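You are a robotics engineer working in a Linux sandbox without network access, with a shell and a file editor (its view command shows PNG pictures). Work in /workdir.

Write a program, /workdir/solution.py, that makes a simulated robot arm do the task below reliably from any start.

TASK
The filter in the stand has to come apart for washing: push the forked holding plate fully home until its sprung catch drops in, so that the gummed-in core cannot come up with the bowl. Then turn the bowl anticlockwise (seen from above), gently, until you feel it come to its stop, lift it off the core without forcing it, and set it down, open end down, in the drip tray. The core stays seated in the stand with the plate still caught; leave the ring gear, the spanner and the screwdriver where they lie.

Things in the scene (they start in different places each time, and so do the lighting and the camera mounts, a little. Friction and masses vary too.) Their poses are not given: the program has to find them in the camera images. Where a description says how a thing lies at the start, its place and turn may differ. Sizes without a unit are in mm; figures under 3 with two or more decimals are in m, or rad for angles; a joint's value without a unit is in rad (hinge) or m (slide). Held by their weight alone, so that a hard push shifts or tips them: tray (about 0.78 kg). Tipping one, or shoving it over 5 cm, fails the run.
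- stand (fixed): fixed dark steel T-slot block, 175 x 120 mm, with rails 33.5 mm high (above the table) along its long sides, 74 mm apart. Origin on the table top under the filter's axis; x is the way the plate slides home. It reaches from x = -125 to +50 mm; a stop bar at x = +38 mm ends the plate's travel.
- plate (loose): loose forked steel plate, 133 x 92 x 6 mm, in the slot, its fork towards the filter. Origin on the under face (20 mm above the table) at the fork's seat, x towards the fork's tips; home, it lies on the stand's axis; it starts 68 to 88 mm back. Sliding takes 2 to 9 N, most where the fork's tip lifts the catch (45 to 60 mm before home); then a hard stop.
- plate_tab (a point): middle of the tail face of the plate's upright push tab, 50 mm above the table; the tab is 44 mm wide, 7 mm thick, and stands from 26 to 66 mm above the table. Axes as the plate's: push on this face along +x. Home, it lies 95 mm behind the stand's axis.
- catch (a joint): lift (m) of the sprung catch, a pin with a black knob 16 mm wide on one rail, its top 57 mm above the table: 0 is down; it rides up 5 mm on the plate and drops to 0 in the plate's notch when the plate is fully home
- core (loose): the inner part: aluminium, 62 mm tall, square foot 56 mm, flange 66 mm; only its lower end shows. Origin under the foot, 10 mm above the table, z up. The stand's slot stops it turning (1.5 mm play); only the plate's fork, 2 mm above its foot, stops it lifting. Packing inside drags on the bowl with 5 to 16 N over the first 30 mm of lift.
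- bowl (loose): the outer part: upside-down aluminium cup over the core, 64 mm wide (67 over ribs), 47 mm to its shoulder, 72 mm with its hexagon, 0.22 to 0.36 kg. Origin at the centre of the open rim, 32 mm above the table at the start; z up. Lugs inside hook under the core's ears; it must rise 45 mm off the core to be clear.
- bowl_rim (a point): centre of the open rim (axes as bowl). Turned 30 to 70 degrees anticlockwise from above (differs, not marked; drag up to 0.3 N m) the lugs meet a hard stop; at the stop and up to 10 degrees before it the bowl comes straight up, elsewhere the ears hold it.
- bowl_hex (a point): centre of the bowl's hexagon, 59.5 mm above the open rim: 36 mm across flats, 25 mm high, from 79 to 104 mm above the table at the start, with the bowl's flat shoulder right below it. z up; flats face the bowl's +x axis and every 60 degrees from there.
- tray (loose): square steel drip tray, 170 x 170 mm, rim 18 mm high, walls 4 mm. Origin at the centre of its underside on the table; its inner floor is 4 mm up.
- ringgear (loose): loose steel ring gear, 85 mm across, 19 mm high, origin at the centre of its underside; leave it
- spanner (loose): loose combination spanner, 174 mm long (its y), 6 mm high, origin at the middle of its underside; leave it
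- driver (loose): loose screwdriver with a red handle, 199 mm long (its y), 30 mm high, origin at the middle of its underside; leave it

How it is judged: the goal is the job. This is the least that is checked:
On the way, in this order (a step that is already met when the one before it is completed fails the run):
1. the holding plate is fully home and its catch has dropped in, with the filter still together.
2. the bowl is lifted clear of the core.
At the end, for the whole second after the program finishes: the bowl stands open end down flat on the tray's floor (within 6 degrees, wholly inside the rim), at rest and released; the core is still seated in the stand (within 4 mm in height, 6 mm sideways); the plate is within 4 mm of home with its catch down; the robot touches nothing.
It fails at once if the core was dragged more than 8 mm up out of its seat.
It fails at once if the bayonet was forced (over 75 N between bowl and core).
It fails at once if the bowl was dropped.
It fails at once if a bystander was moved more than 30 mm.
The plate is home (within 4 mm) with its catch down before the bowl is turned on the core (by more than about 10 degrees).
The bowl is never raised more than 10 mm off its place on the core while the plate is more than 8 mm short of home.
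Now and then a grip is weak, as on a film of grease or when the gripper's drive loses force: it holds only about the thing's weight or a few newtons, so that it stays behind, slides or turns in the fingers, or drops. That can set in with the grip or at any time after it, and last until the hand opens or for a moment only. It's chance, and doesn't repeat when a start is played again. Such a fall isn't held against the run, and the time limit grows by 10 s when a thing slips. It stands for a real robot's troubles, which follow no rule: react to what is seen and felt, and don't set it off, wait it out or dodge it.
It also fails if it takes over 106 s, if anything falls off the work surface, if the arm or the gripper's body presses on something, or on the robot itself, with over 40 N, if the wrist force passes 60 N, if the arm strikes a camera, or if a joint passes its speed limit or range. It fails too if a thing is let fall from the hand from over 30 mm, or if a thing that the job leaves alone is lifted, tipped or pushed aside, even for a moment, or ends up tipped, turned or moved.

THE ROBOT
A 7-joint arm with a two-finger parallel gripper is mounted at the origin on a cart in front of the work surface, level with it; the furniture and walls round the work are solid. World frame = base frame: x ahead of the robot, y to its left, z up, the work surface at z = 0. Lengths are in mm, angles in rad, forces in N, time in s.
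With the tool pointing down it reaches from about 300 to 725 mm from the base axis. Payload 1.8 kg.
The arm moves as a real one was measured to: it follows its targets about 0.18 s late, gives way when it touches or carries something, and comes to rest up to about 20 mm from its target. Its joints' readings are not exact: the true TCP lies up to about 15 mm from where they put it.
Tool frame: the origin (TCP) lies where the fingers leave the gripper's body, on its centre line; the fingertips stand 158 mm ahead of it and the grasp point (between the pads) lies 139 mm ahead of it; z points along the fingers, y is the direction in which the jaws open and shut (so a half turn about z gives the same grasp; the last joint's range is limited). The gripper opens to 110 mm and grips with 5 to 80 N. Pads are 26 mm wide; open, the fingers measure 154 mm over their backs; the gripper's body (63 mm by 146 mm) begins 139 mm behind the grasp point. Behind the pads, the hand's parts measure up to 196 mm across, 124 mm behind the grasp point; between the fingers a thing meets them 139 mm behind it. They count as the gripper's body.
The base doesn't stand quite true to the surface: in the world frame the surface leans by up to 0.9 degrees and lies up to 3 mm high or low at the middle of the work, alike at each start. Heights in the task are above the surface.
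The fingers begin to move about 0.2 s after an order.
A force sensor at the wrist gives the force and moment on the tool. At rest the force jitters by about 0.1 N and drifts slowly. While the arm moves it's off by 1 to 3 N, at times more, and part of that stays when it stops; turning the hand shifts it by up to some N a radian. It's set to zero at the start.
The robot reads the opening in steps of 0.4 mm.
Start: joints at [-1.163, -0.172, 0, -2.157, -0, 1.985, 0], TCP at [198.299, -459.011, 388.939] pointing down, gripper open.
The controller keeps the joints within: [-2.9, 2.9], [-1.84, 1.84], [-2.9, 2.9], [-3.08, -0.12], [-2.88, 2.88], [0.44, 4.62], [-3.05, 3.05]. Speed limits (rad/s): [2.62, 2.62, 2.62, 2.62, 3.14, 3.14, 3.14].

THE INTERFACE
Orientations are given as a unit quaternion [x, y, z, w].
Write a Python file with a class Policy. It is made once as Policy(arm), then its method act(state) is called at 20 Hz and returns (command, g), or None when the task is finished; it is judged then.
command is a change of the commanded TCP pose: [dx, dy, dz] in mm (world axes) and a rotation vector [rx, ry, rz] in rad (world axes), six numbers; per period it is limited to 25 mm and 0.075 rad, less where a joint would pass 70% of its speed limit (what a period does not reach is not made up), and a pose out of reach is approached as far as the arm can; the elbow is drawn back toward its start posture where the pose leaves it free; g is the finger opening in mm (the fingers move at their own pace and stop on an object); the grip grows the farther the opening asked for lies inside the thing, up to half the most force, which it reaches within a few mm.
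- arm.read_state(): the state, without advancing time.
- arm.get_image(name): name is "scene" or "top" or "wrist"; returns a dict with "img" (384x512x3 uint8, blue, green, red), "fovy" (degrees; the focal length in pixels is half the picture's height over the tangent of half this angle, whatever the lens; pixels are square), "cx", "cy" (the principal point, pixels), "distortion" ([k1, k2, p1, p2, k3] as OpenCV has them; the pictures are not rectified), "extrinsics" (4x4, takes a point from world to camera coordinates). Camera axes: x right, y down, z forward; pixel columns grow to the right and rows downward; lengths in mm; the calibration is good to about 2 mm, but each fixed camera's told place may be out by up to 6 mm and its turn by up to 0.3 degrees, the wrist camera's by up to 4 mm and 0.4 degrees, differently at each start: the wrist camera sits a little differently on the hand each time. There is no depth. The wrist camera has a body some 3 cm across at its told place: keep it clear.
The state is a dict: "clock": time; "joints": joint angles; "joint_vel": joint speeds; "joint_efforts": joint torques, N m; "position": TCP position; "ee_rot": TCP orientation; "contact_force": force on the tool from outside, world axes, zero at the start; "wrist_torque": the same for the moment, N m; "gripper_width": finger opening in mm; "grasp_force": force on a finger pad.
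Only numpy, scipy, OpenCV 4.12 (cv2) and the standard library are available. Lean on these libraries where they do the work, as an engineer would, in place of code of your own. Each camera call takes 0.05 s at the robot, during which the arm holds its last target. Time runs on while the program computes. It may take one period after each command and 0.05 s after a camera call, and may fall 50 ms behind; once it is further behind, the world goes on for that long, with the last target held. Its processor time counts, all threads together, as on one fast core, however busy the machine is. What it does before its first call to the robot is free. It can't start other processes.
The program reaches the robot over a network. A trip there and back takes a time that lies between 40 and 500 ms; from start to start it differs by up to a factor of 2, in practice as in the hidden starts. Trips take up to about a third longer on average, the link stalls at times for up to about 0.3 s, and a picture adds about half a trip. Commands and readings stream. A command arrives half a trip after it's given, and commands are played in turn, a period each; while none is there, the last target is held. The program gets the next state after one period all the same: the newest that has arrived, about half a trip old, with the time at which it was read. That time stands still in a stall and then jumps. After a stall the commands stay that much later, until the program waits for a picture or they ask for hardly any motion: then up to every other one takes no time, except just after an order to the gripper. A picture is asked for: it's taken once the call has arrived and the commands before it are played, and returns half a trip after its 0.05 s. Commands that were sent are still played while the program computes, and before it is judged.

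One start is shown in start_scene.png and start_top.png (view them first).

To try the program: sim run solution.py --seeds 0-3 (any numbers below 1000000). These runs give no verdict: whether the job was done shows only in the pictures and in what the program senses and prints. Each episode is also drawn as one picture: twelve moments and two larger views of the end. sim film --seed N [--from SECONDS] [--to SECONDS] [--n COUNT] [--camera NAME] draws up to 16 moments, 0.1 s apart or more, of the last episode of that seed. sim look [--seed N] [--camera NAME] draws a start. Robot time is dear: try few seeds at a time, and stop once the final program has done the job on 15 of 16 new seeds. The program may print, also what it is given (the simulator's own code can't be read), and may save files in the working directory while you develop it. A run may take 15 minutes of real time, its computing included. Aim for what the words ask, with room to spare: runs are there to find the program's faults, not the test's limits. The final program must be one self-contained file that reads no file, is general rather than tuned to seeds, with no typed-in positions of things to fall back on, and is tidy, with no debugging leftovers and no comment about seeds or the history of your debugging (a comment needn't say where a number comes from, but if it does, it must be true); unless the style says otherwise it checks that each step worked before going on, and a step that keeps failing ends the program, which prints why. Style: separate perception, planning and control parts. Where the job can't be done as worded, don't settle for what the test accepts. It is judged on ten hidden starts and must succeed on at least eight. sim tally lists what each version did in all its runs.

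View /workdir/start_scene.png

View /workdir/start_top.png

```bash
cd /workdir; ls -la; sim --help; sim run --help; sim look --help; sim film --help; nproc; python3 -V; python3 -c "import scipy,numpy,cv2;print(scipy.__version__,numpy.__version__,cv2.__version__)"; pip list 2>/dev/null
```

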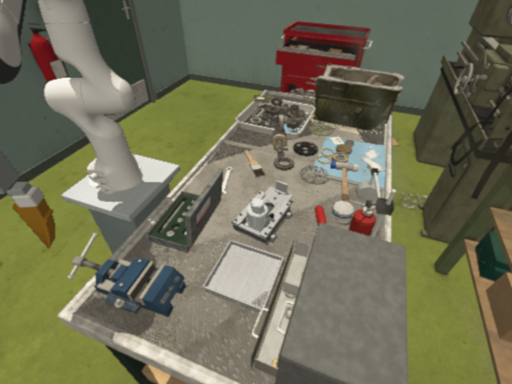

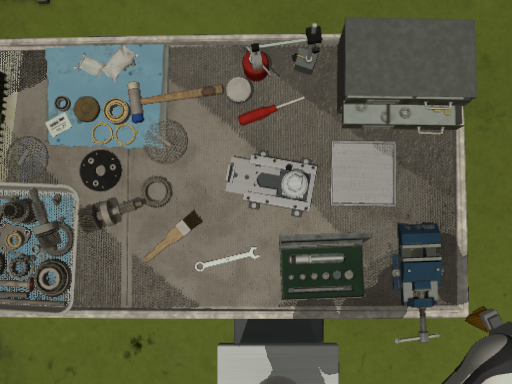

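```text
total 544
drwxr-xr-x  3 agent agent   4096 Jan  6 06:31 .
drwxr-xr-x 23 root  root    4096 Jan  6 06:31 ..
drwxr-xr-x  2 agent agent   4096 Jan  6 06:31 pics
-rw-r--r--  1 agent agent 257997 Jan  1  1970 start_scene.png
-rw-r--r--  1 agent agent 286111 Jan  1  1970 start_top.png
usage: sim [-h] {run,look,film,tally} ...

positional arguments:
  {run,look,film,tally}

options:
  -h, --help            show this help message and exit
usage: sim run [-h] [--seeds SEEDS] [--film] program

positional arguments:
  program

options:
  -h, --help     show this help message and exit
  --seeds SEEDS
  --film
usage: sim look [-h] [--seed SEED] [--camera CAMERA]

options:
  -h, --help       show this help message and exit
  --seed SEED
  --camera CAMERA
usage: sim film [-h] [--seed SEED] [--from START] [--to STOP] [--n N]
                [--camera CAMERA]

options:
  -h, --help       show this help message and exit
  --seed SEED
  --from START
  --to STOP
  --n N
  --camera CAMERA
4
Python 3.13.15
1.16.1 2.3.5 4.12.0
```

```bash
cd /workdir; for s in 1 2 3 4 5 6; do sim look --seed $s --camera top; done; sim look --seed 1 --camera wrist; sim look --seed 1; ls pics; sim tally
```

```text
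picture: /workdir/pics/look_1.png
picture: /workdir/pics/look_2.png
picture: /workdir/pics/look_3.png
picture: /workdir/pics/look_4.png
picture: /workdir/pics/look_5.png
picture: /workdir/pics/look_6.png
picture: /workdir/pics/look_7.png
picture: /workdir/pics/look_8.png
look_1.png
look_2.png
look_3.png
look_4.png
look_5.png
look_6.png
look_7.png
look_8.png
no runs yet
```

```bash
cd /workdir; python3 -c "
import cv2,numpy as np
im=[cv2.imread(f'pics/look_{i}.png') for i in range(1,9)]
print([i.shape for i in im])
im=[cv2.resize(i,(512,384)) for i in im]
cv2.imwrite('m.png',np.vstack([np.hstack(im[:3]),np.hstack(im[3:6]),np.hstack(im[6:8]+[im[0]*0])]))"
```

View /workdir/m.png

```text
[(384, 512, 3), (384, 512, 3), (384, 512, 3), (384, 512, 3), (384, 512, 3), (384, 512, 3), (384, 512, 3), (384, 512, 3)]
```

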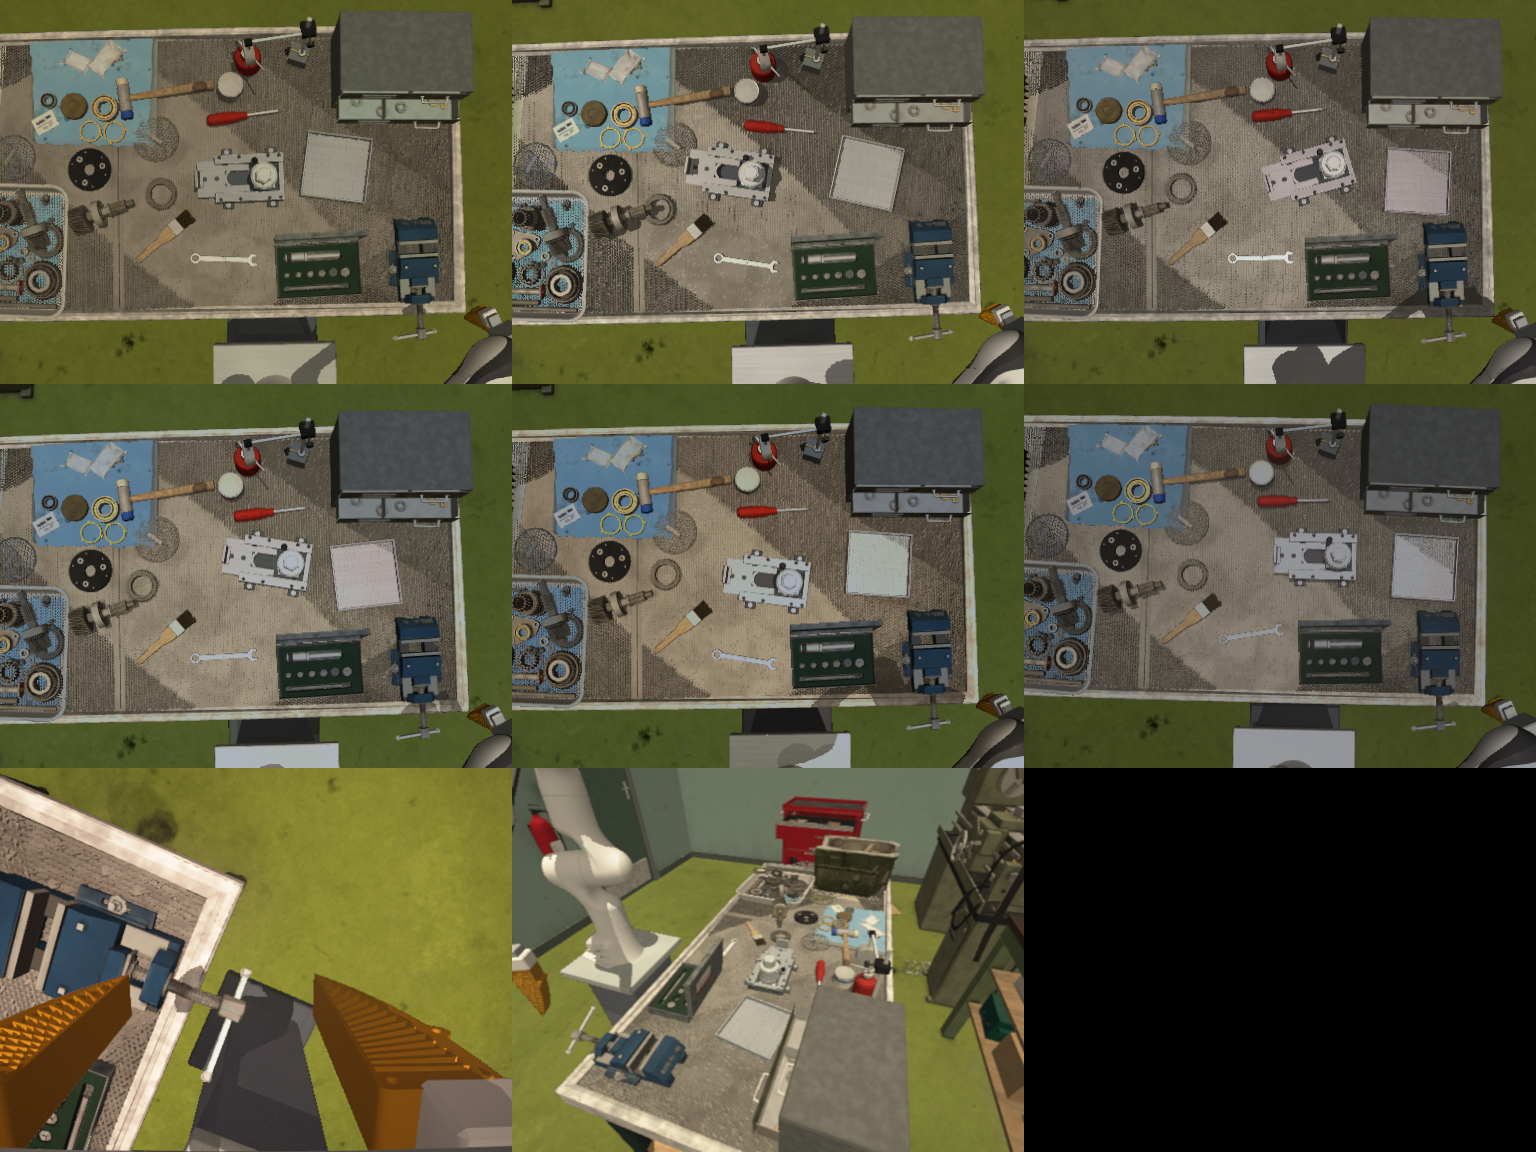

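```bash
cd /workdir; mkdir -p d; cat > p0.py <<'E'
import pickle,numpy as np
class Policy:
    def __init__(s,arm):
        s.arm=arm
    def act(s,st):
        np.set_printoptions(precision=4,suppress=True)
        print(st)
        o={n:s.arm.get_image(n) for n in('scene','top','wrist')}
        for n in o: print(n,{k:v for k,v in o[n].items() if k!='img'}); print(np.linalg.inv(o[n]['extrinsics']))
        print(s.arm.read_state())
        pickle.dump((st,o),open('d/p0.pk','wb'))
        return None
E
sim run p0.py --seeds 1
```

```text
seed 1: ran (2.05 s)
  peaks (forces smoothed over 0.04 s; joint_speed as a share of its limit): {'wrist_N': 0.07, 'joint_speed': 0.0}
  printed:
    {'clock': 0.0, 'joints': array([-1.163 , -0.1613,  0.    , -2.1563,  0.    ,  1.9855, -0.    ]), 'joint_vel': array([-0.0016, -0.0002,  0.0023,  0.0014,  0.0014,  0.001 ,  0.0009]), 'joint_efforts': array([  0.0312, -28.3868,  -0.1216,  26.0947,   0.7728,   2.896 ,
            -0.0331]), 'position': array([ 198.6052, -459.7171,  383.9732]), 'ee_rot': array([ 0.8356, -0.5493, -0.004 , -0.0026]), 'contact_force': array([0., 0., 0.]), 'wrist_torque': array([ 0.0065, -0.015 ,  0.0044]), 'grasp_force': 0.0, 'gripper_width': 110.376}
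    scene {'fovy': 69.21054536829342, 'cx': 254.83102110965697, 'cy': 195.4295107472997, 'distortion': array([-0.0011,  0.    ,  0.    ,  0.    ,  0.    ]), 'extrinsics': array([[   0.9495,    0.3137,   -0.0026, -554.567 ],
           [   0.1955,   -0.5983,   -0.777 ,  -41.1616],
           [  -0.2453,    0.7373,   -0.6295, 1077.8995],
           [   0.    ,    0.    ,    0.    ,    1.    ]])}
    [[   0.9495    0.1955   -0.2453  799.0315]
     [   0.3137   -0.5983    0.7373 -645.4009]
     [  -0.0026   -0.777    -0.6295  645.068 ]
     [   0.        0.        0.        1.    ]]
    top {'fovy': 39.51633809535713, 'cx': 270.4415686353486, 'cy': 193.89343512701655, 'distortion': array([-0.0569,  0.    ,  0.    ,  0.    ,  0.    ]), 'extrinsics': array([[  -0.0193,   -0.9998,   -0.007 ,   19.438 ],
           [  -0.9993,    0.0195,   -0.0314,  534.111 ],
           [   0.0315,    0.0064,   -0.9995, 1374.9913],
           [   0.    ,    0.    ,    0.    ,    1.    ]])}
    [[  -0.0193   -0.9993    0.0315  490.7531]
     [  -0.9998    0.0195    0.0064    0.2079]
     [  -0.007    -0.0314   -0.9995 1391.1919]
     [   0.        0.        0.        1.    ]]
    wrist {'fovy': 52.975548218188216, 'cx': 252.0691651766158, 'cy': 186.15895821435842, 'distortion': array([-0.0468,  0.    ,  0.    ,  0.    ,  0.    ]), 'extrinsics': array([[ -0.9177,  -0.3972,   0.0004, -15.706 ],
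           [ -0.3863,   0.8928,   0.2317, 455.6336],
           [ -0.0924,   0.2125,  -0.9728, 567.0613],
           [  0.    ,   0.    ,   0.    ,   1.    ]])}
    [[  -0.9177   -0.3863   -0.0924  213.9778]
     [  -0.3972    0.8928    0.2125 -533.5053]
     [   0.0004    0.2317   -0.9728  446.0861]
     [   0.        0.        0.        1.    ]]
    {'clock': 0.6833, 'joints': array([-1.163 , -0.1613,  0.    , -2.1563,  0.    ,  1.9855,  0.    ]), 'joint_vel': array([ 0.0002, -0.001 , -0.0023,  0.0028,  0.0012,  0.0021,  0.    ]), 'joint_efforts': array([  0.0164, -28.3935,  -0.1174,  26.1003,   0.7543,   2.8984,
            -0.0252]), 'position': array([ 198.6096, -459.7167,  383.9751]), 'ee_rot': array([ 0.8356, -0.5493, -0.004 , -0.0026]), 'contact_force': array([ 0.0812,  0.1077, -0.0704]), 'wrist_torque': array([-0.0249, -0.0166,  0.0117]), 'grasp_force': 0.0, 'gripper_width': 110.376}
1 run
```

```bash
cd /workdir; cat > p1.py <<'E'
import pickle,numpy as np,cv2
from scipy.spatial.transform import Rotation as Ro
def down(yaw): return Ro.from_euler('z',yaw)*Ro.from_euler('x',np.pi)
class Policy:
    def __init__(s,arm):
        s.arm=arm; s.gen=None; s.log=[]; s.ims=[]; s.g=110
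    def act(s,st):
        s.st=st
        if s.gen is None:
            s.p=np.array(st['position']); s.R=Ro.from_quat(st['ee_rot']); s.gen=s.main()
        c=next(s.gen,None)
        s.log.append((st,s.p.copy(),s.R.as_quat(),s.g))
        if c is None:
            pickle.dump((s.log,s.ims),open('d/p1.pk','wb')); return None
        return c,s.g
    def move(s,p,yaw,T):
        d=np.array(p)-s.p; r=(down(yaw)*s.R.inv()).as_rotvec(); n=int(T*20); a=0
        for i in range(1,n+1):
            u=i/n; b=u**3*(10-15*u+6*u*u)
            s.p=s.p+d*(b-a); s.R=Ro.from_rotvec(r*(b-a))*s.R
            yield np.r_[d,r]*(b-a); a=b
    def wait(s,T):
        for i in range(int(T*20)): yield np.zeros(6)
    def snap(s,n='wrist'):
        s.ims.append((n,s.arm.get_image(n),s.arm.read_state()))
        print(s.st['clock'],s.p,s.st['position'],(Ro.from_quat(s.st['ee_rot'])*s.R.inv()).as_rotvec(),s.st['contact_force'],s.st['wrist_torque'])
    def main(s):
        s.snap('top'); s.snap('scene')
        Y=-np.pi/2
        yield from s.move([520,60,390],Y,3); yield from s.wait(1.5); s.snap(); s.snap('scene')
        yield from s.move([520,60,300],Y,1); yield from s.wait(1.5); s.snap()
        yield from s.move([520,10,290],Y,1); yield from s.wait(1.5); s.snap()
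        yield from s.move([520,10,290],0,2); yield from s.wait(1.5); s.snap()
        yield from s.move([520,10,290],np.pi/2,2); yield from s.wait(1.5); s.snap()
        yield from s.move([520,10,290],0,2)
        yield from s.move([520,120,290],Y,2); s.g=0; yield from s.wait(1.5); s.snap(); s.snap('scene')
        s.g=36; yield from s.wait(1.5); s.snap()
        s.g=110
        yield from s.move([500,-170,350],Y,2); yield from s.wait(1.5); s.snap();s.snap('scene')
E
sim run p1.py --seeds 1; python3 -c "
import pickle,cv2,numpy as np
l,ims=pickle.load(open('d/p1.pk','rb'))
im=[i[1]['img'] for i in ims[2:]]; im+=[im[0]*0]*(12-len(im))
cv2.imwrite('m.png',np.vstack([np.hstack(im[i:i+3]) for i in range(0,12,3)]))"
```

View /workdir/m.png

```text
seed 1: ran (31.82 s)
  peaks (forces smoothed over 0.04 s; joint_speed as a share of its limit): {'wrist_N': 1.24, 'joint_speed': 0.53}
  printed:
    0.0 [ 198.60521073 -459.71709708  383.97321298] [ 198.60521073 -459.71709708  383.97321298] [0. 0. 0.] [0. 0. 0.] [ 0.00653661 -0.01495546  0.00442472]
    0.0 [ 198.60521073 -459.71709708  383.97321298] [ 198.60521073 -459.71709708  383.97321298] [0. 0. 0.] [0. 0. 0.] [ 0.00653661 -0.01495546  0.00442472]
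    4.9333 [520.  60. 390.] [516.85009818  59.95741025 387.4859356 ] [-1.95219734e-05  4.96777925e-03  1.54236692e-02] [-1.34293491 -0.31197021 -0.22264689] [ 0.01955868 -0.06591885 -0.00448547]
    4.9333 [520.  60. 390.] [516.85009818  59.95741025 387.4859356 ] [-1.95219734e-05  4.96777925e-03  1.54236692e-02] [-1.34293491 -0.31197021 -0.22264689] [ 0.01955868 -0.06591885 -0.00448547]
    7.9667 [520.  60. 300.] [520.56196863  60.54358301 297.84578188] [0.00207739 0.02591703 0.01460187] [-0.89583397 -0.51935738  0.12442379] [-0.00152116 -0.11594882  0.00658166]
    10.7 [520.  10. 290.] [521.08105315  11.8886888  290.70653098] [-0.00359611  0.02287154 -0.0177117 ] [-1.03330453 -0.44255529  0.12675486] [ 0.01031014 -0.11299503 -0.03077835]
    14.5 [520.  10. 290.] [522.4250982   10.87737921 290.13866094] [-0.00325315  0.01244536 -0.0146433 ] [1.54307288 4.04127944 0.04738814] [ 0.06488145 -0.02932269  0.06914439]
    18.2917 [520.  10. 290.] [522.40622621   9.56679285 290.08432451] [-0.00239213  0.0126005  -0.01204604] [-2.91579908  6.60464011  0.15105475] [-0.00513531  0.03675114  0.060513  ]
    24.075 [520. 120. 290.] [515.10334774 118.81216624 288.52424588] [-0.00301868  0.01196338  0.0152112 ] [-0.99267022 -0.27827481  0.20767386] [ 0.01754812 -0.09018665 -0.00435798]
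    24.075 [520. 120. 290.] [515.10334774 118.81216624 288.52424588] [-0.00301868  0.01196338  0.0152112 ] [-0.99267022 -0.27827481  0.20767386] [ 0.01754812 -0.09018665 -0.00435798]
    26.0917 [520. 120. 290.] [515.11482492 118.77911062 288.5195407 ] [-0.00339274  0.01189015  0.01517854] [-0.89031409 -0.30159583  0.23594918] [ 0.01953796 -0.07994434 -0.02249664]
    29.875 [ 500. -170.  350.] [ 499.38073212 -167.05751577  346.88042956] [-0.01268056 -0.01111377 -0.01366247] [-1.15866983 -0.35296607 -0.02420686] [ 0.025328    0.00308263 -0.01011666]
    29.875 [ 500. -170.  350.] [ 499.38073212 -167.05751577  346.88042956] [-0.01268056 -0.01111377 -0.01366247] [-1.15866983 -0.35296607 -0.02420686] [ 0.025328    0.00308263 -0.01011666]
seed 1 drawn, picture: /workdir/pics/film_2_1.png
1 run
```

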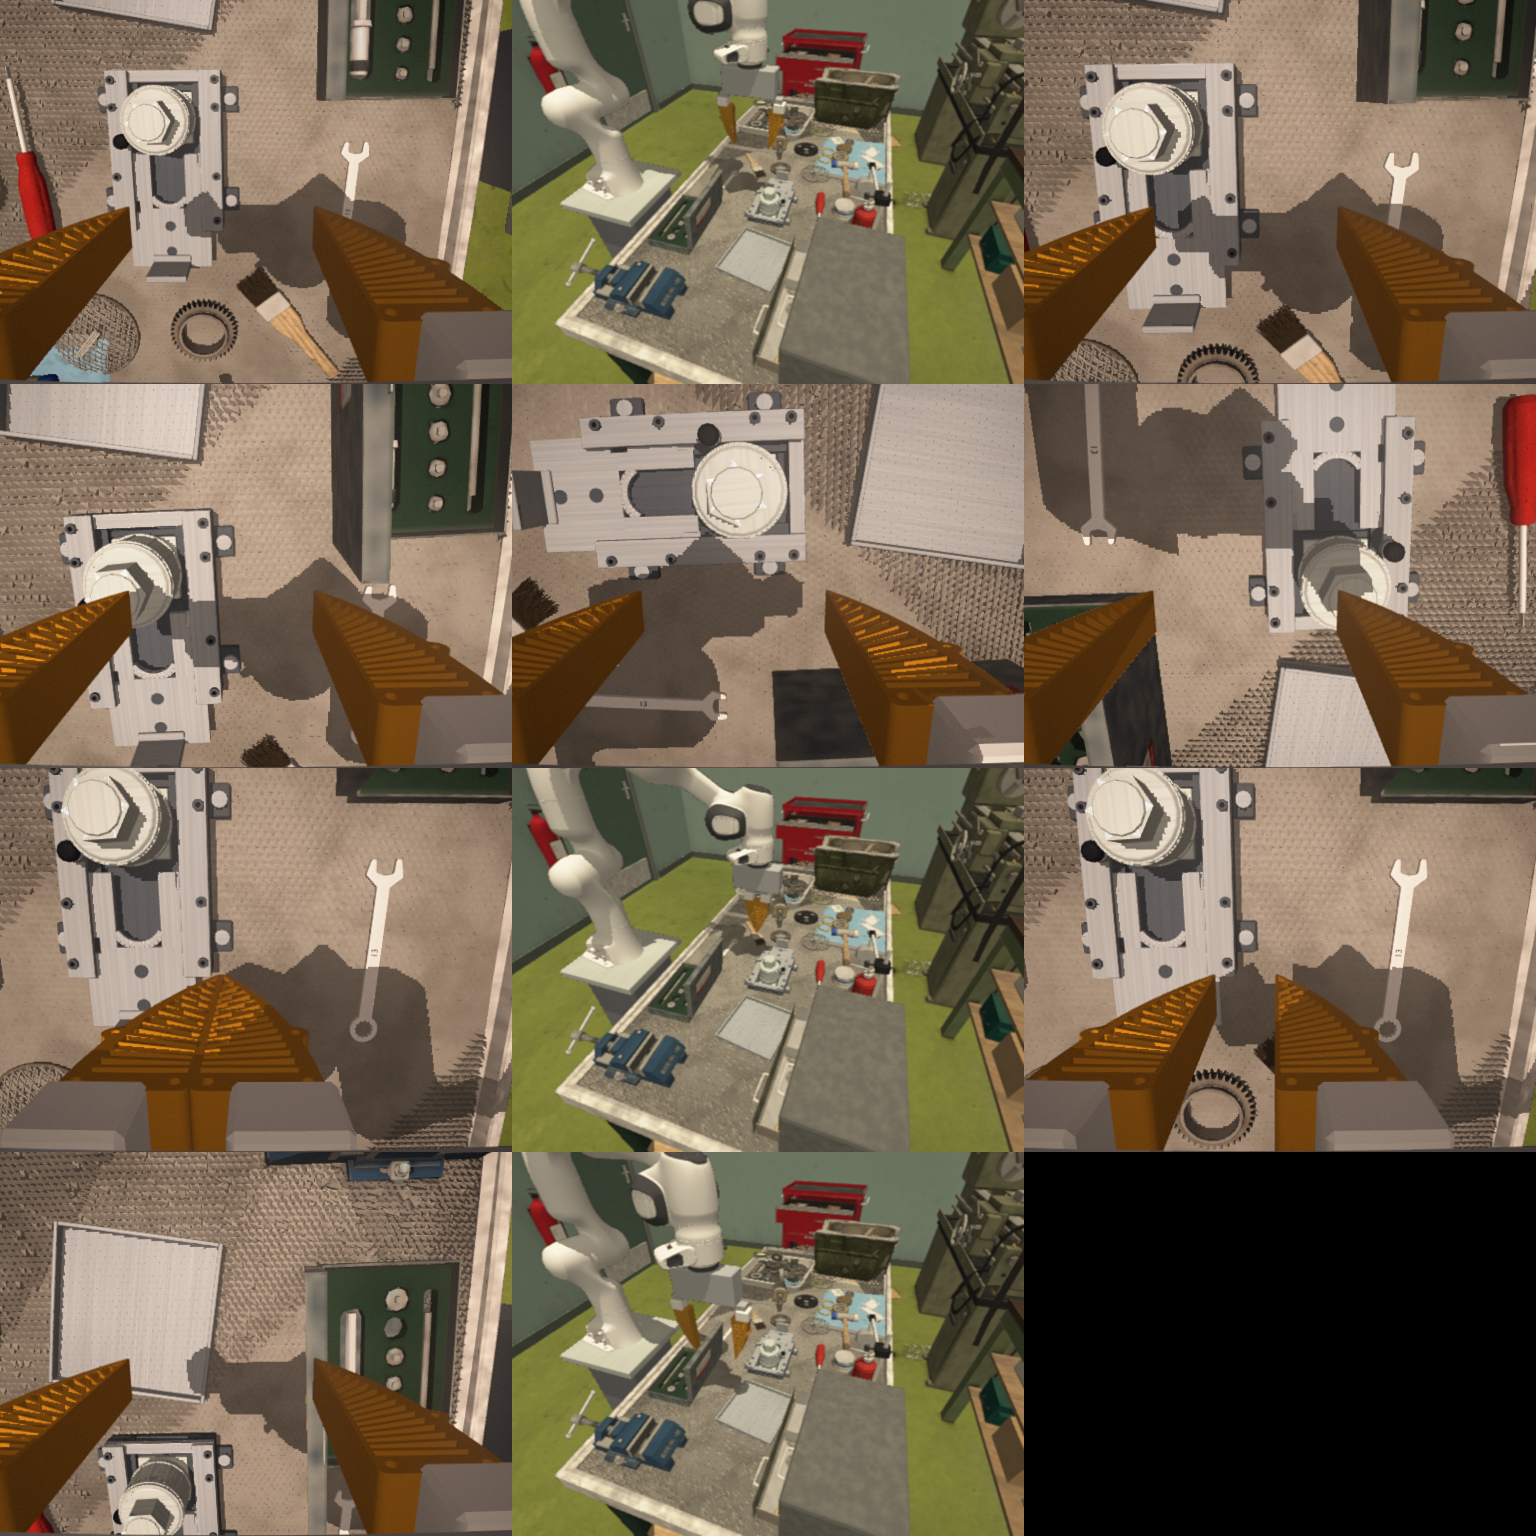

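```bash
cd /workdir; cat > u.py <<'E'
import pickle,cv2,numpy as np
from scipy.spatial.transform import Rotation as Ro
np.set_printoptions(precision=3,suppress=True,linewidth=160)
def proj(c,P):
    E=c['extrinsics']; q=np.asarray(P,float)@E[:3,:3].T+E[:3,3]; x=q[...,:2]/q[...,2:]
    f=192/np.tan(np.radians(c['fovy'])/2); x=x*(1+c['distortion'][0]*(x**2).sum(-1,keepdims=True))
    return x*f+[c['cx'],c['cy']]
def ortho(c,x,y,yaw,z,u0,u1,v0,v1,s):
    U,V=np.meshgrid(np.arange(u0,u1,1/s),np.arange(v1,v0,-1/s))
    P=np.stack([x+U*np.cos(yaw)-V*np.sin(yaw),y+U*np.sin(yaw)+V*np.cos(yaw),U*0+z],-1)
    return cv2.remap(c['img'],proj(c,P).astype('f4'),None,cv2.INTER_CUBIC)
E
python3 -c "
from u import *
l,ims=pickle.load(open('d/p1.pk','rb'))
o=[ortho(ims[i][1],570,12,-np.pi/2,33.5,-190,70,-80,80,3) for i in (0,2,4,6,7,8)]
cv2.imwrite('m.png',np.vstack([np.hstack(o[i:i+2]) for i in (0,2,4)]))
cv2.imwrite('m2.png',cv2.resize(ims[6][1]['img'][:220,:330],None,fx=4,fy=4,interpolation=cv2.INTER_CUBIC))
for n,c,st in ims:
  if n=='wrist':
    T=np.eye(4);T[:3,:3]=Ro.from_quat(st['ee_rot']).as_matrix();T[:3,3]=st['position']
    X=np.linalg.inv(c['extrinsics']@T);print(X[:3,3],Ro.from_matrix(X[:3,:3]).as_rotvec(),st['gripper_width'])
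"
```

View /workdir/m.png

View /workdir/m2.png

```text
[ 73.251  15.148 -62.816] [-0.176 -0.176  1.563] 109.99800000000002
[ 73.242  15.15  -62.804] [-0.177 -0.176  1.563] 109.99800000000002
[ 73.279  15.155 -62.808] [-0.176 -0.176  1.563] 109.99800000000002
[ 73.241  15.15  -62.808] [-0.176 -0.176  1.563] 109.99800000000002
[ 73.243  15.149 -62.807] [-0.176 -0.176  1.563] 109.99800000000002
[ 73.24   15.151 -62.807] [-0.176 -0.176  1.563] 0.378
[ 73.241  15.151 -62.809] [-0.176 -0.176  1.563] 35.910000000000004
[ 73.228  15.152 -62.785] [-0.177 -0.176  1.563] 109.99800000000002
```

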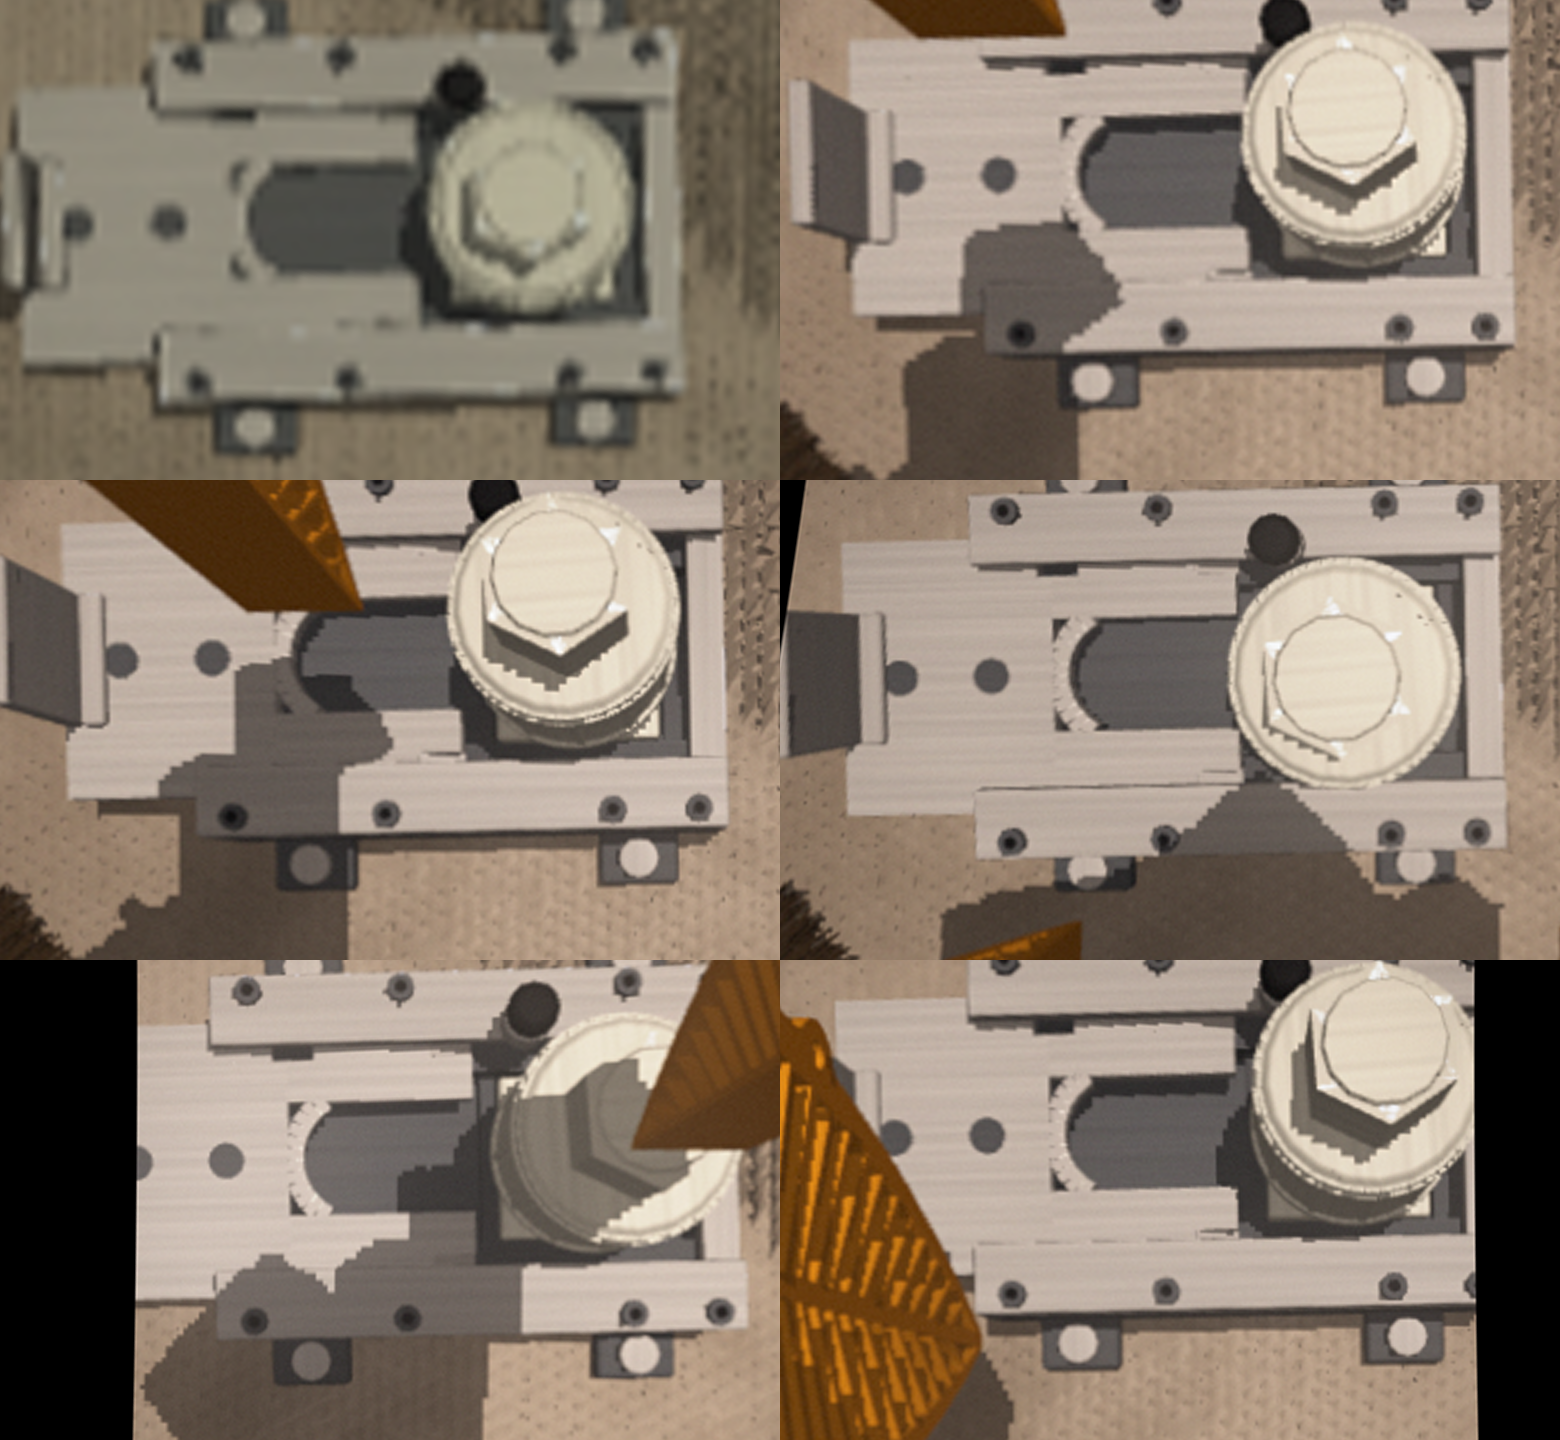

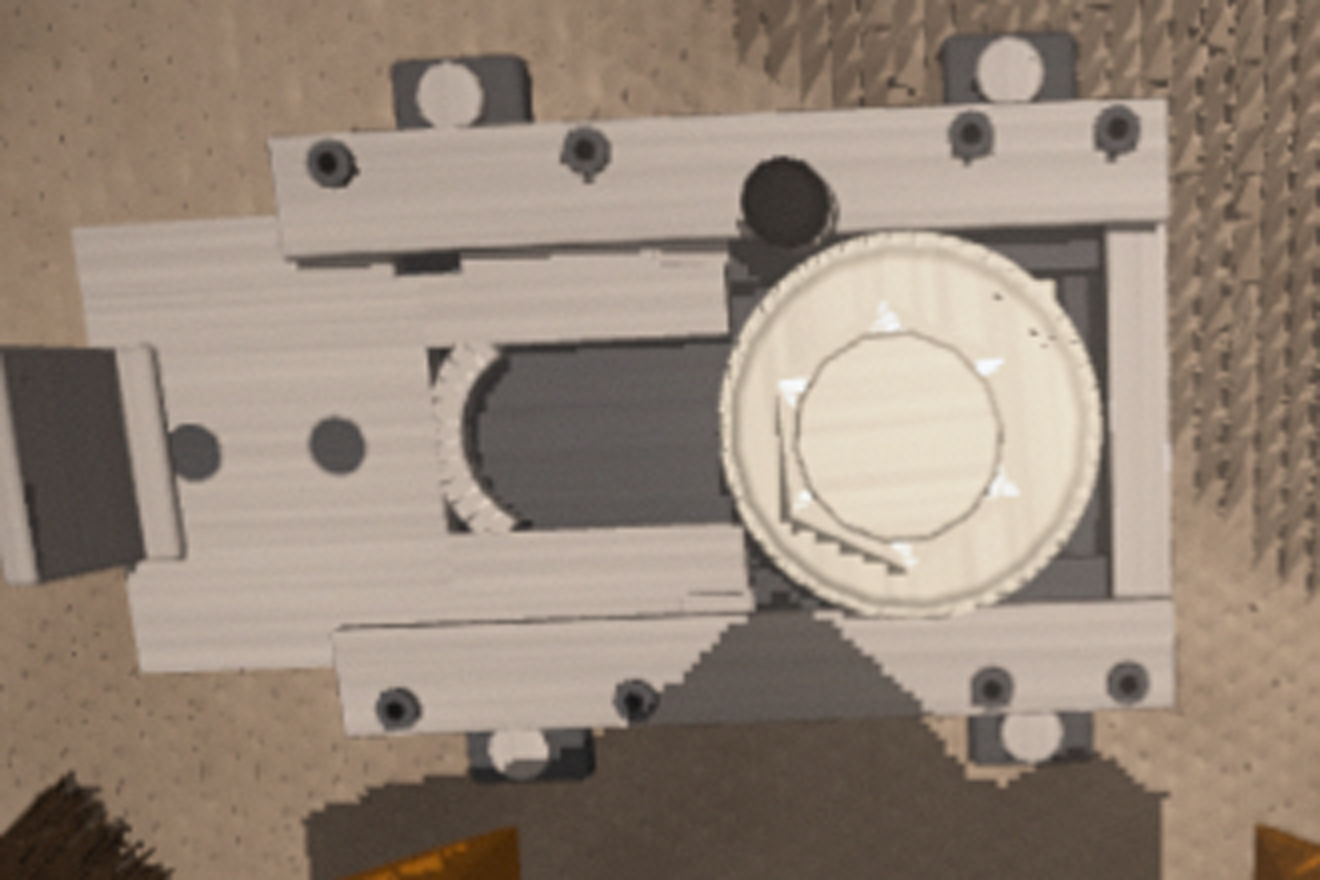

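```bash
cd /workdir; cat > a1.py <<'E'
from u import *
from scipy.optimize import least_squares
l,ims=pickle.load(open('d/p1.pk','rb'))
# hand picks in the 4x zoom of view 6
c=ims[6][1]
z=lambda p:(np.array(p,float)+.5)/4-.5
corn=z([[270,139],[1166,100],[1175,707],[345,736],[283,259],[1168,220],[1173,599],[334,631]])
M=np.array([[-125,60],[50,60],[50,-60],[-125,-60],[-125,37],[50,37],[50,-37],[-125,-37]],float);M=np.c_[M,np.full(8,33.5)]
def W(p,M): return Ro.from_rotvec([p[4],p[5],0]).apply(Ro.from_euler('z',p[3]).apply(M))+p[:3]
r=least_squares(lambda p:np.r_[(proj(c,W(p,M))-corn).ravel(),p[4:]*20],[570,12,0,-1.57,0,0]);print(r.x,r.fun)
def back(px,h): return least_squares(lambda q:proj(c,W(r.x,np.r_[q,h]))-z(px),[0,0]).x
for h in(35,37):
  for p in [[329,162],[585,149],[970,132],[1117,129],[396,710],[634,700],[992,687],[1128,682]]: print(h,back(p,h))
print('knob',back([786,200],57),'holes',back([192,452],26),back([337,446],26),'hex',back([899,435],104),back([1002,435],104),back([885,302],103),'tab',back([18,465],66),back([0,465],66),back([128,450],31),back([165,450],31),'seat',back([468,437],26),'tip',back([727,290],26), 'tail',back([105,450],26))
print('feet',[back(p,12) for p in([450,95],[1010,70])],back([392,62],8),back([527,55],8))
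t,s=ims[0][1],ims[1][1]
cv2.imwrite('m.png',np.hstack([cv2.resize(t['img'][:200,270:480],None,fx=4,fy=4),cv2.resize(s['img'][184:,220:430],None,fx=4,fy=4)]))
for st,p,q,g in l[::4][:70]: print('%.2f'%st['clock'],p,st['position']-p,(Ro.from_quat(st['ee_rot'])*Ro.from_quat(q).inv()).as_rotvec(),st['contact_force'],st['wrist_torque'])
E
python3 a1.py
```

View /workdir/m.png

```text
[586.874  11.379   3.376  -1.549  -0.002   0.004] [-0.153 -0.015  0.083 -0.4   -0.089  0.037  0.303  0.18   0.293  0.36   0.057  0.576  0.083 -0.3   -0.587 -0.453 -0.044  0.08 ]
35 [-113.045   54.863]
35 [-62.598  54.831]
35 [11.962 54.9  ]
35 [40.255 54.465]
35 [-112.948  -54.345]
35 [-62.578 -54.073]
35 [ 12.03  -54.045]
35 [ 40.236 -54.005]
37 [-112.213   54.562]
37 [-62.088  54.53 ]
37 [11.997 54.598]
37 [40.11  54.166]
37 [-112.117  -53.95 ]
37 [-62.068 -53.68 ]
37 [ 12.065 -53.652]
37 [ 40.091 -53.612]
knob [-21.334  41.185] holes [-153.163    0.343] [-122.171    0.186] hex [0.259 0.063] [16.319 -0.525] [-0.943 20.264] tab [-165.373    0.432] [-168.827    0.597] [-163.989    1.484] [-156.156    1.12 ] seat [-94.442   0.826] tip [-38.523  27.849] tail [-171.807    1.62 ]
feet [array([-95.627,  70.262]), array([20.251, 70.191])] [-108.529   78.152] [-79.979  78.096]
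0.00 [ 198.62  -459.694  383.973] [-0.015 -0.023 -0.   ] [0. 0. 0.] [0. 0. 0.] [ 0.007 -0.015  0.004]
0.63 [ 200.24  -457.073  384.004] [-1.635 -2.646 -0.028] [0.    0.    0.002] [-0.034  0.036 -0.095] [-0.015  0.01   0.002]
0.84 [ 207.158 -445.886  384.134] [ -8.557 -13.832  -0.156] [0.    0.    0.011] [ 0.031  0.034 -0.008] [-0.01  -0.015 -0.013]
1.04 [ 221.592 -422.546  384.404] [-21.511 -36.5    -0.48 ] [0.001 0.001 0.032] [-0.504 -0.382  0.669] [-0.038  0.054  0.009]
1.22 [ 244.16  -386.052  384.827] [-36.751 -67.621  -2.581] [0.004 0.004 0.06 ] [-0.464 -0.538  0.009] [-0.097  0.036  0.01 ]
1.44 [ 274.187 -337.496  385.391] [-46.32  -92.448  -4.748] [0.007 0.011 0.079] [ 1.264 -0.171 -1.079] [-0.11   0.025  0.002]
1.62 [ 310.007 -279.573  386.062] [ -58.567 -117.997   -4.222] [0.007 0.01  0.101] [-1.126  1.03  -1.267] [-0.08  -0.019 -0.002]
1.83 [ 349.266 -216.088  386.798] [ -62.605 -128.468   -3.025] [0.002 0.006 0.111] [-0.31  -0.015  1.885] [-0.071 -0.001  0.024]
2.04 [ 389.233 -151.459  387.548] [ -62.626 -128.938   -2.601] [-0.002  0.003  0.115] [-1.012 -0.086  0.336] [-0.03  -0.023 -0.011]
2.24 [427.098 -90.229 388.258] [ -61.614 -121.992   -2.042] [-0.008  0.002  0.114] [ 1.562  0.997 -0.926] [ 0.052 -0.034  0.003]
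2.43 [460.279 -36.573 388.88 ] [ -63.081 -111.209   -4.298] [-0.013  0.004  0.109] [-0.615 -1.358 -0.383] [ 0.075 -0.131  0.003]
2.63 [486.731   6.201 389.376] [-62.407 -92.997  -3.902] [-0.027  0.005  0.092] [-0.471  0.243  0.682] [ 0.084 -0.02  -0.014]
2.83 [505.242  36.136 389.723] [-52.699 -67.963  -1.176] [-0.025 -0.001  0.071] [-0.48   0.079  0.699] [ 0.155 -0.068 -0.009]
3.03 [515.748  53.124 389.92 ] [-38.47  -42.877  -0.495] [-0.016 -0.001  0.05 ] [-0.295 -0.186 -0.142] [ 0.132 -0.065 -0.031]
3.24 [519.628  59.398 389.993] [-22.186 -20.836  -1.216] [-0.011  0.002  0.031] [-0.752  0.494 -1.057] [ 0.101 -0.096 -0.011]
3.42 [520.  60. 390.] [-11.025  -6.598  -2.478] [-0.007  0.004  0.021] [-0.072  0.199  0.466] [ 0.093 -0.109 -0.034]
3.63 [520.  60. 390.] [-4.323  0.648 -3.326] [-0.002  0.005  0.017] [-0.636 -0.181 -0.615] [ 0.05  -0.097 -0.021]
3.84 [520.  60. 390.] [-2.941  0.019 -3.202] [-0.     0.005  0.015] [-1.174 -0.193 -0.485] [ 0.018 -0.067 -0.017]
4.03 [520.  60. 390.] [-2.976 -0.391 -2.716] [-0.     0.005  0.015] [-1.47  -0.312 -0.207] [ 0.005 -0.049 -0.034]
4.22 [520.  60. 390.] [-3.081 -0.064 -2.397] [-0.     0.004  0.015] [-1.145 -0.3   -0.389] [ 0.016 -0.087 -0.013]
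4.43 [520.  60. 390.] [-3.113 -0.001 -2.413] [-0.     0.004  0.015] [-1.26  -0.287 -0.252] [ 0.016 -0.068 -0.033]
4.63 [520.  60. 390.] [-3.121 -0.066 -2.496] [-0.     0.005  0.015] [-1.182 -0.283 -0.358] [ 0.006 -0.077 -0.027]
4.83 [520.  60. 390.] [-3.137 -0.062 -2.516] [-0.     0.005  0.015] [-1.3   -0.283 -0.27 ] [ 0.01  -0.063 -0.025]
5.56 [520.     60.    387.605] [-3.173  0.047 -0.222] [0.    0.005 0.016] [-1.204 -0.343 -0.045] [ 0.006 -0.051 -0.006]
5.76 [520.     60.    368.835] [-3.172  0.018 18.548] [0.    0.005 0.016] [-1.335 -0.295 -0.08 ] [-0.    -0.067 -0.011]
5.97 [520.     60.    336.619] [-3.005  0.04  48.991] [-0.     0.009  0.015] [-1.883 -0.478  0.309] [ 0.014 -0.085 -0.019]
6.15 [520.     60.    309.316] [-0.971  0.287 63.916] [0.    0.013 0.015] [-0.767 -0.116  0.932] [-0.001 -0.099 -0.034]
6.34 [520.     60.    300.104] [ 0.6    0.289 41.999] [0.001 0.014 0.014] [-1.861 -0.602 -0.796] [-0.005 -0.12  -0.018]
6.57 [520.  60. 300.] [0.231 0.307 7.358] [0.002 0.023 0.015] [-1.43  -0.005 -1.018] [-0.002 -0.109 -0.017]
6.76 [520.  60. 300.] [ 0.278  0.35  -2.268] [0.003 0.028 0.015] [-0.944 -0.545 -0.445] [-0.005 -0.126 -0.018]
6.95 [520.  60. 300.] [ 0.519  0.532 -2.187] [0.003 0.026 0.015] [-1.094 -0.3    0.082] [ 0.011 -0.116 -0.016]
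7.17 [520.  60. 300.] [ 0.553  0.639 -2.16 ] [0.003 0.026 0.015] [-0.939 -0.417  0.003] [ 0.002 -0.134 -0.028]
7.37 [520.  60. 300.] [ 0.56   0.581 -2.16 ] [0.003 0.026 0.015] [-1.065 -0.488  0.104] [-0.005 -0.108  0.004]
7.53 [520.  60. 300.] [ 0.56   0.559 -2.159] [0.003 0.026 0.015] [-1.122 -0.447 -0.076] [-0.002 -0.108 -0.024]
7.76 [520.  60. 300.] [ 0.561  0.555 -2.157] [0.002 0.026 0.015] [-0.988 -0.56   0.06 ] [ 0.001 -0.129 -0.019]
7.97 [520.     59.942 299.988] [ 0.562  0.601 -2.143] [0.002 0.026 0.015] [-0.896 -0.519  0.124] [-0.002 -0.116  0.007]
8.43 [520.     54.824 298.965] [ 0.56   5.747 -1.114] [0.002 0.026 0.015] [-0.995 -0.56   0.175] [ 0.003 -0.129 -0.017]
8.63 [520.     39.656 295.931] [ 0.592 20.641  1.922] [0.002 0.026 0.014] [-1.12  -0.174  0.234] [ 0.04  -0.103 -0.005]
8.84 [520.     21.758 292.352] [ 1.236 33.518  5.526] [-0.     0.025  0.007] [-0.962 -0.517  0.371] [ 0.082 -0.114 -0.03 ]
9.00 [520.     11.331 290.266] [ 2.01  33.21   6.588] [-0.003  0.024 -0.009] [-1.206 -0.43  -0.349] [ 0.029 -0.117 -0.033]
9.22 [520.  10. 290.] [ 1.701 15.247  3.12 ] [-0.004  0.023 -0.015] [-0.437 -0.545  0.137] [-0.02  -0.128 -0.038]
9.43 [520.  10. 290.] [1.114 4.178 0.96 ] [-0.004  0.023 -0.016] [-1.201 -0.946 -0.056] [-0.024 -0.124 -0.007]
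9.64 [520.  10. 290.] [1.039 2.994 0.7  ] [-0.004  0.023 -0.016] [-1.011 -0.565  0.018] [ 0.009 -0.109  0.002]
9.80 [520.  10. 290.] [1.054 3.001 0.708] [-0.004  0.023 -0.016] [-1.159 -0.577  0.276] [-0.001 -0.108 -0.012]
10.04 [520.  10. 290.] [1.056 2.985 0.707] [-0.004  0.023 -0.016] [-1.109 -0.547  0.109] [ 0.    -0.108 -0.018]
10.23 [520.  10. 290.] [1.059 2.871 0.709] [-0.004  0.023 -0.017] [-1.09  -0.515  0.226] [ 0.029 -0.096 -0.033]
10.44 [520.  10. 290.] [1.07  2.417 0.71 ] [-0.004  0.023 -0.017] [-1.047 -0.499  0.304] [ 0.001 -0.102 -0.034]
10.64 [520.  10. 290.] [1.081 1.995 0.712] [-0.004  0.023 -0.018] [-0.994 -0.499  0.029] [ 0.027 -0.106 -0.015]
11.09 [520.  10. 290.] [1.083 1.841 0.707] [-0.004  0.023 -0.024] [-0.949 -0.466  0.047] [ 0.031 -0.111 -0.021]
11.30 [520.  10. 290.] [1.081 1.858 0.704] [-0.004  0.023 -0.081] [-0.964 -0.375 -0.016] [ 0.009 -0.111 -0.007]
11.50 [520.  10. 290.] [1.1   1.855 0.715] [-0.006  0.022 -0.211] [-0.943 -0.578 -0.045] [-0.008 -0.114 -0.008]
11.68 [520.  10. 290.] [1.211 1.773 0.757] [-0.008  0.021 -0.383] [-1.227 -0.842 -0.442] [ 0.033 -0.105 -0.014]
11.91 [520.  10. 290.] [1.478 1.329 0.712] [-0.008  0.019 -0.494] [-0.729  0.235  0.661] [ 0.018 -0.11  -0.013]
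12.11 [520.  10. 290.] [1.756 0.762 0.541] [-0.008  0.017 -0.556] [ 0.611  0.694 -1.054] [ 0.05  -0.083 -0.012]
12.29 [520.  10. 290.] [2.028 0.271 0.381] [-0.008  0.015 -0.559] [1.191 0.791 0.292] [ 0.05  -0.072 -0.   ]
12.51 [520.  10. 290.] [ 2.279 -0.146  0.234] [-0.006  0.013 -0.437] [0.659 2.313 1.514] [ 0.04  -0.049  0.035]
12.69 [520.  10. 290.] [ 2.397 -0.287  0.17 ] [-0.005  0.012 -0.307] [1.08  2.754 0.541] [ 0.055 -0.038  0.041]
12.89 [520.  10. 290.] [ 2.442 -0.157  0.145] [-0.004  0.012 -0.148] [ 2.055  3.389 -0.058] [ 0.062 -0.021  0.065]
13.07 [520.  10. 290.] [2.443 0.156 0.142] [-0.004  0.012 -0.058] [1.495 3.829 0.079] [0.05  0.    0.065]
13.30 [520.  10. 290.] [2.432 0.655 0.139] [-0.003  0.012 -0.019] [1.602 4.169 0.12 ] [ 0.074 -0.028  0.075]
13.48 [520.  10. 290.] [2.426 0.866 0.139] [-0.003  0.012 -0.015] [1.482 3.876 0.179] [ 0.063 -0.019  0.086]
13.70 [520.  10. 290.] [2.425 0.882 0.135] [-0.003  0.012 -0.015] [1.559 3.954 0.084] [ 0.061 -0.004  0.069]
13.88 [520.  10. 290.] [2.425 0.879 0.14 ] [-0.003  0.012 -0.015] [1.604 3.956 0.086] [ 0.069 -0.025  0.073]
14.10 [520.  10. 290.] [2.426 0.881 0.137] [-0.003  0.012 -0.015] [1.49  4.048 0.134] [ 0.061 -0.008  0.077]
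14.28 [520.  10. 290.] [2.426 0.879 0.135] [-0.003  0.012 -0.015] [1.591 4.027 0.157] [ 0.076 -0.021  0.076]
14.50 [520.  10. 290.] [2.425 0.877 0.139] [-0.003  0.012 -0.015] [1.543 4.041 0.047] [ 0.065 -0.029  0.069]
15.00 [520.  10. 290.] [2.426 0.881 0.136] [-0.003  0.012 -0.04 ] [1.61  3.973 0.084] [ 0.08  -0.012  0.066]
15.20 [520.  10. 290.] [2.427 0.881 0.138] [-0.004  0.012 -0.134] [ 1.51   3.782 -0.154] [ 0.061 -0.036  0.068]
15.37 [520.  10. 290.] [2.424 0.846 0.134] [-0.005  0.012 -0.291] [1.756 3.545 0.069] [ 0.08  -0.028  0.072]
15.53 [520.  10. 290.] [2.425 0.572 0.127] [-0.006  0.012 -0.468] [ 1.101  4.631 -0.056] [ 0.051 -0.006  0.057]
```

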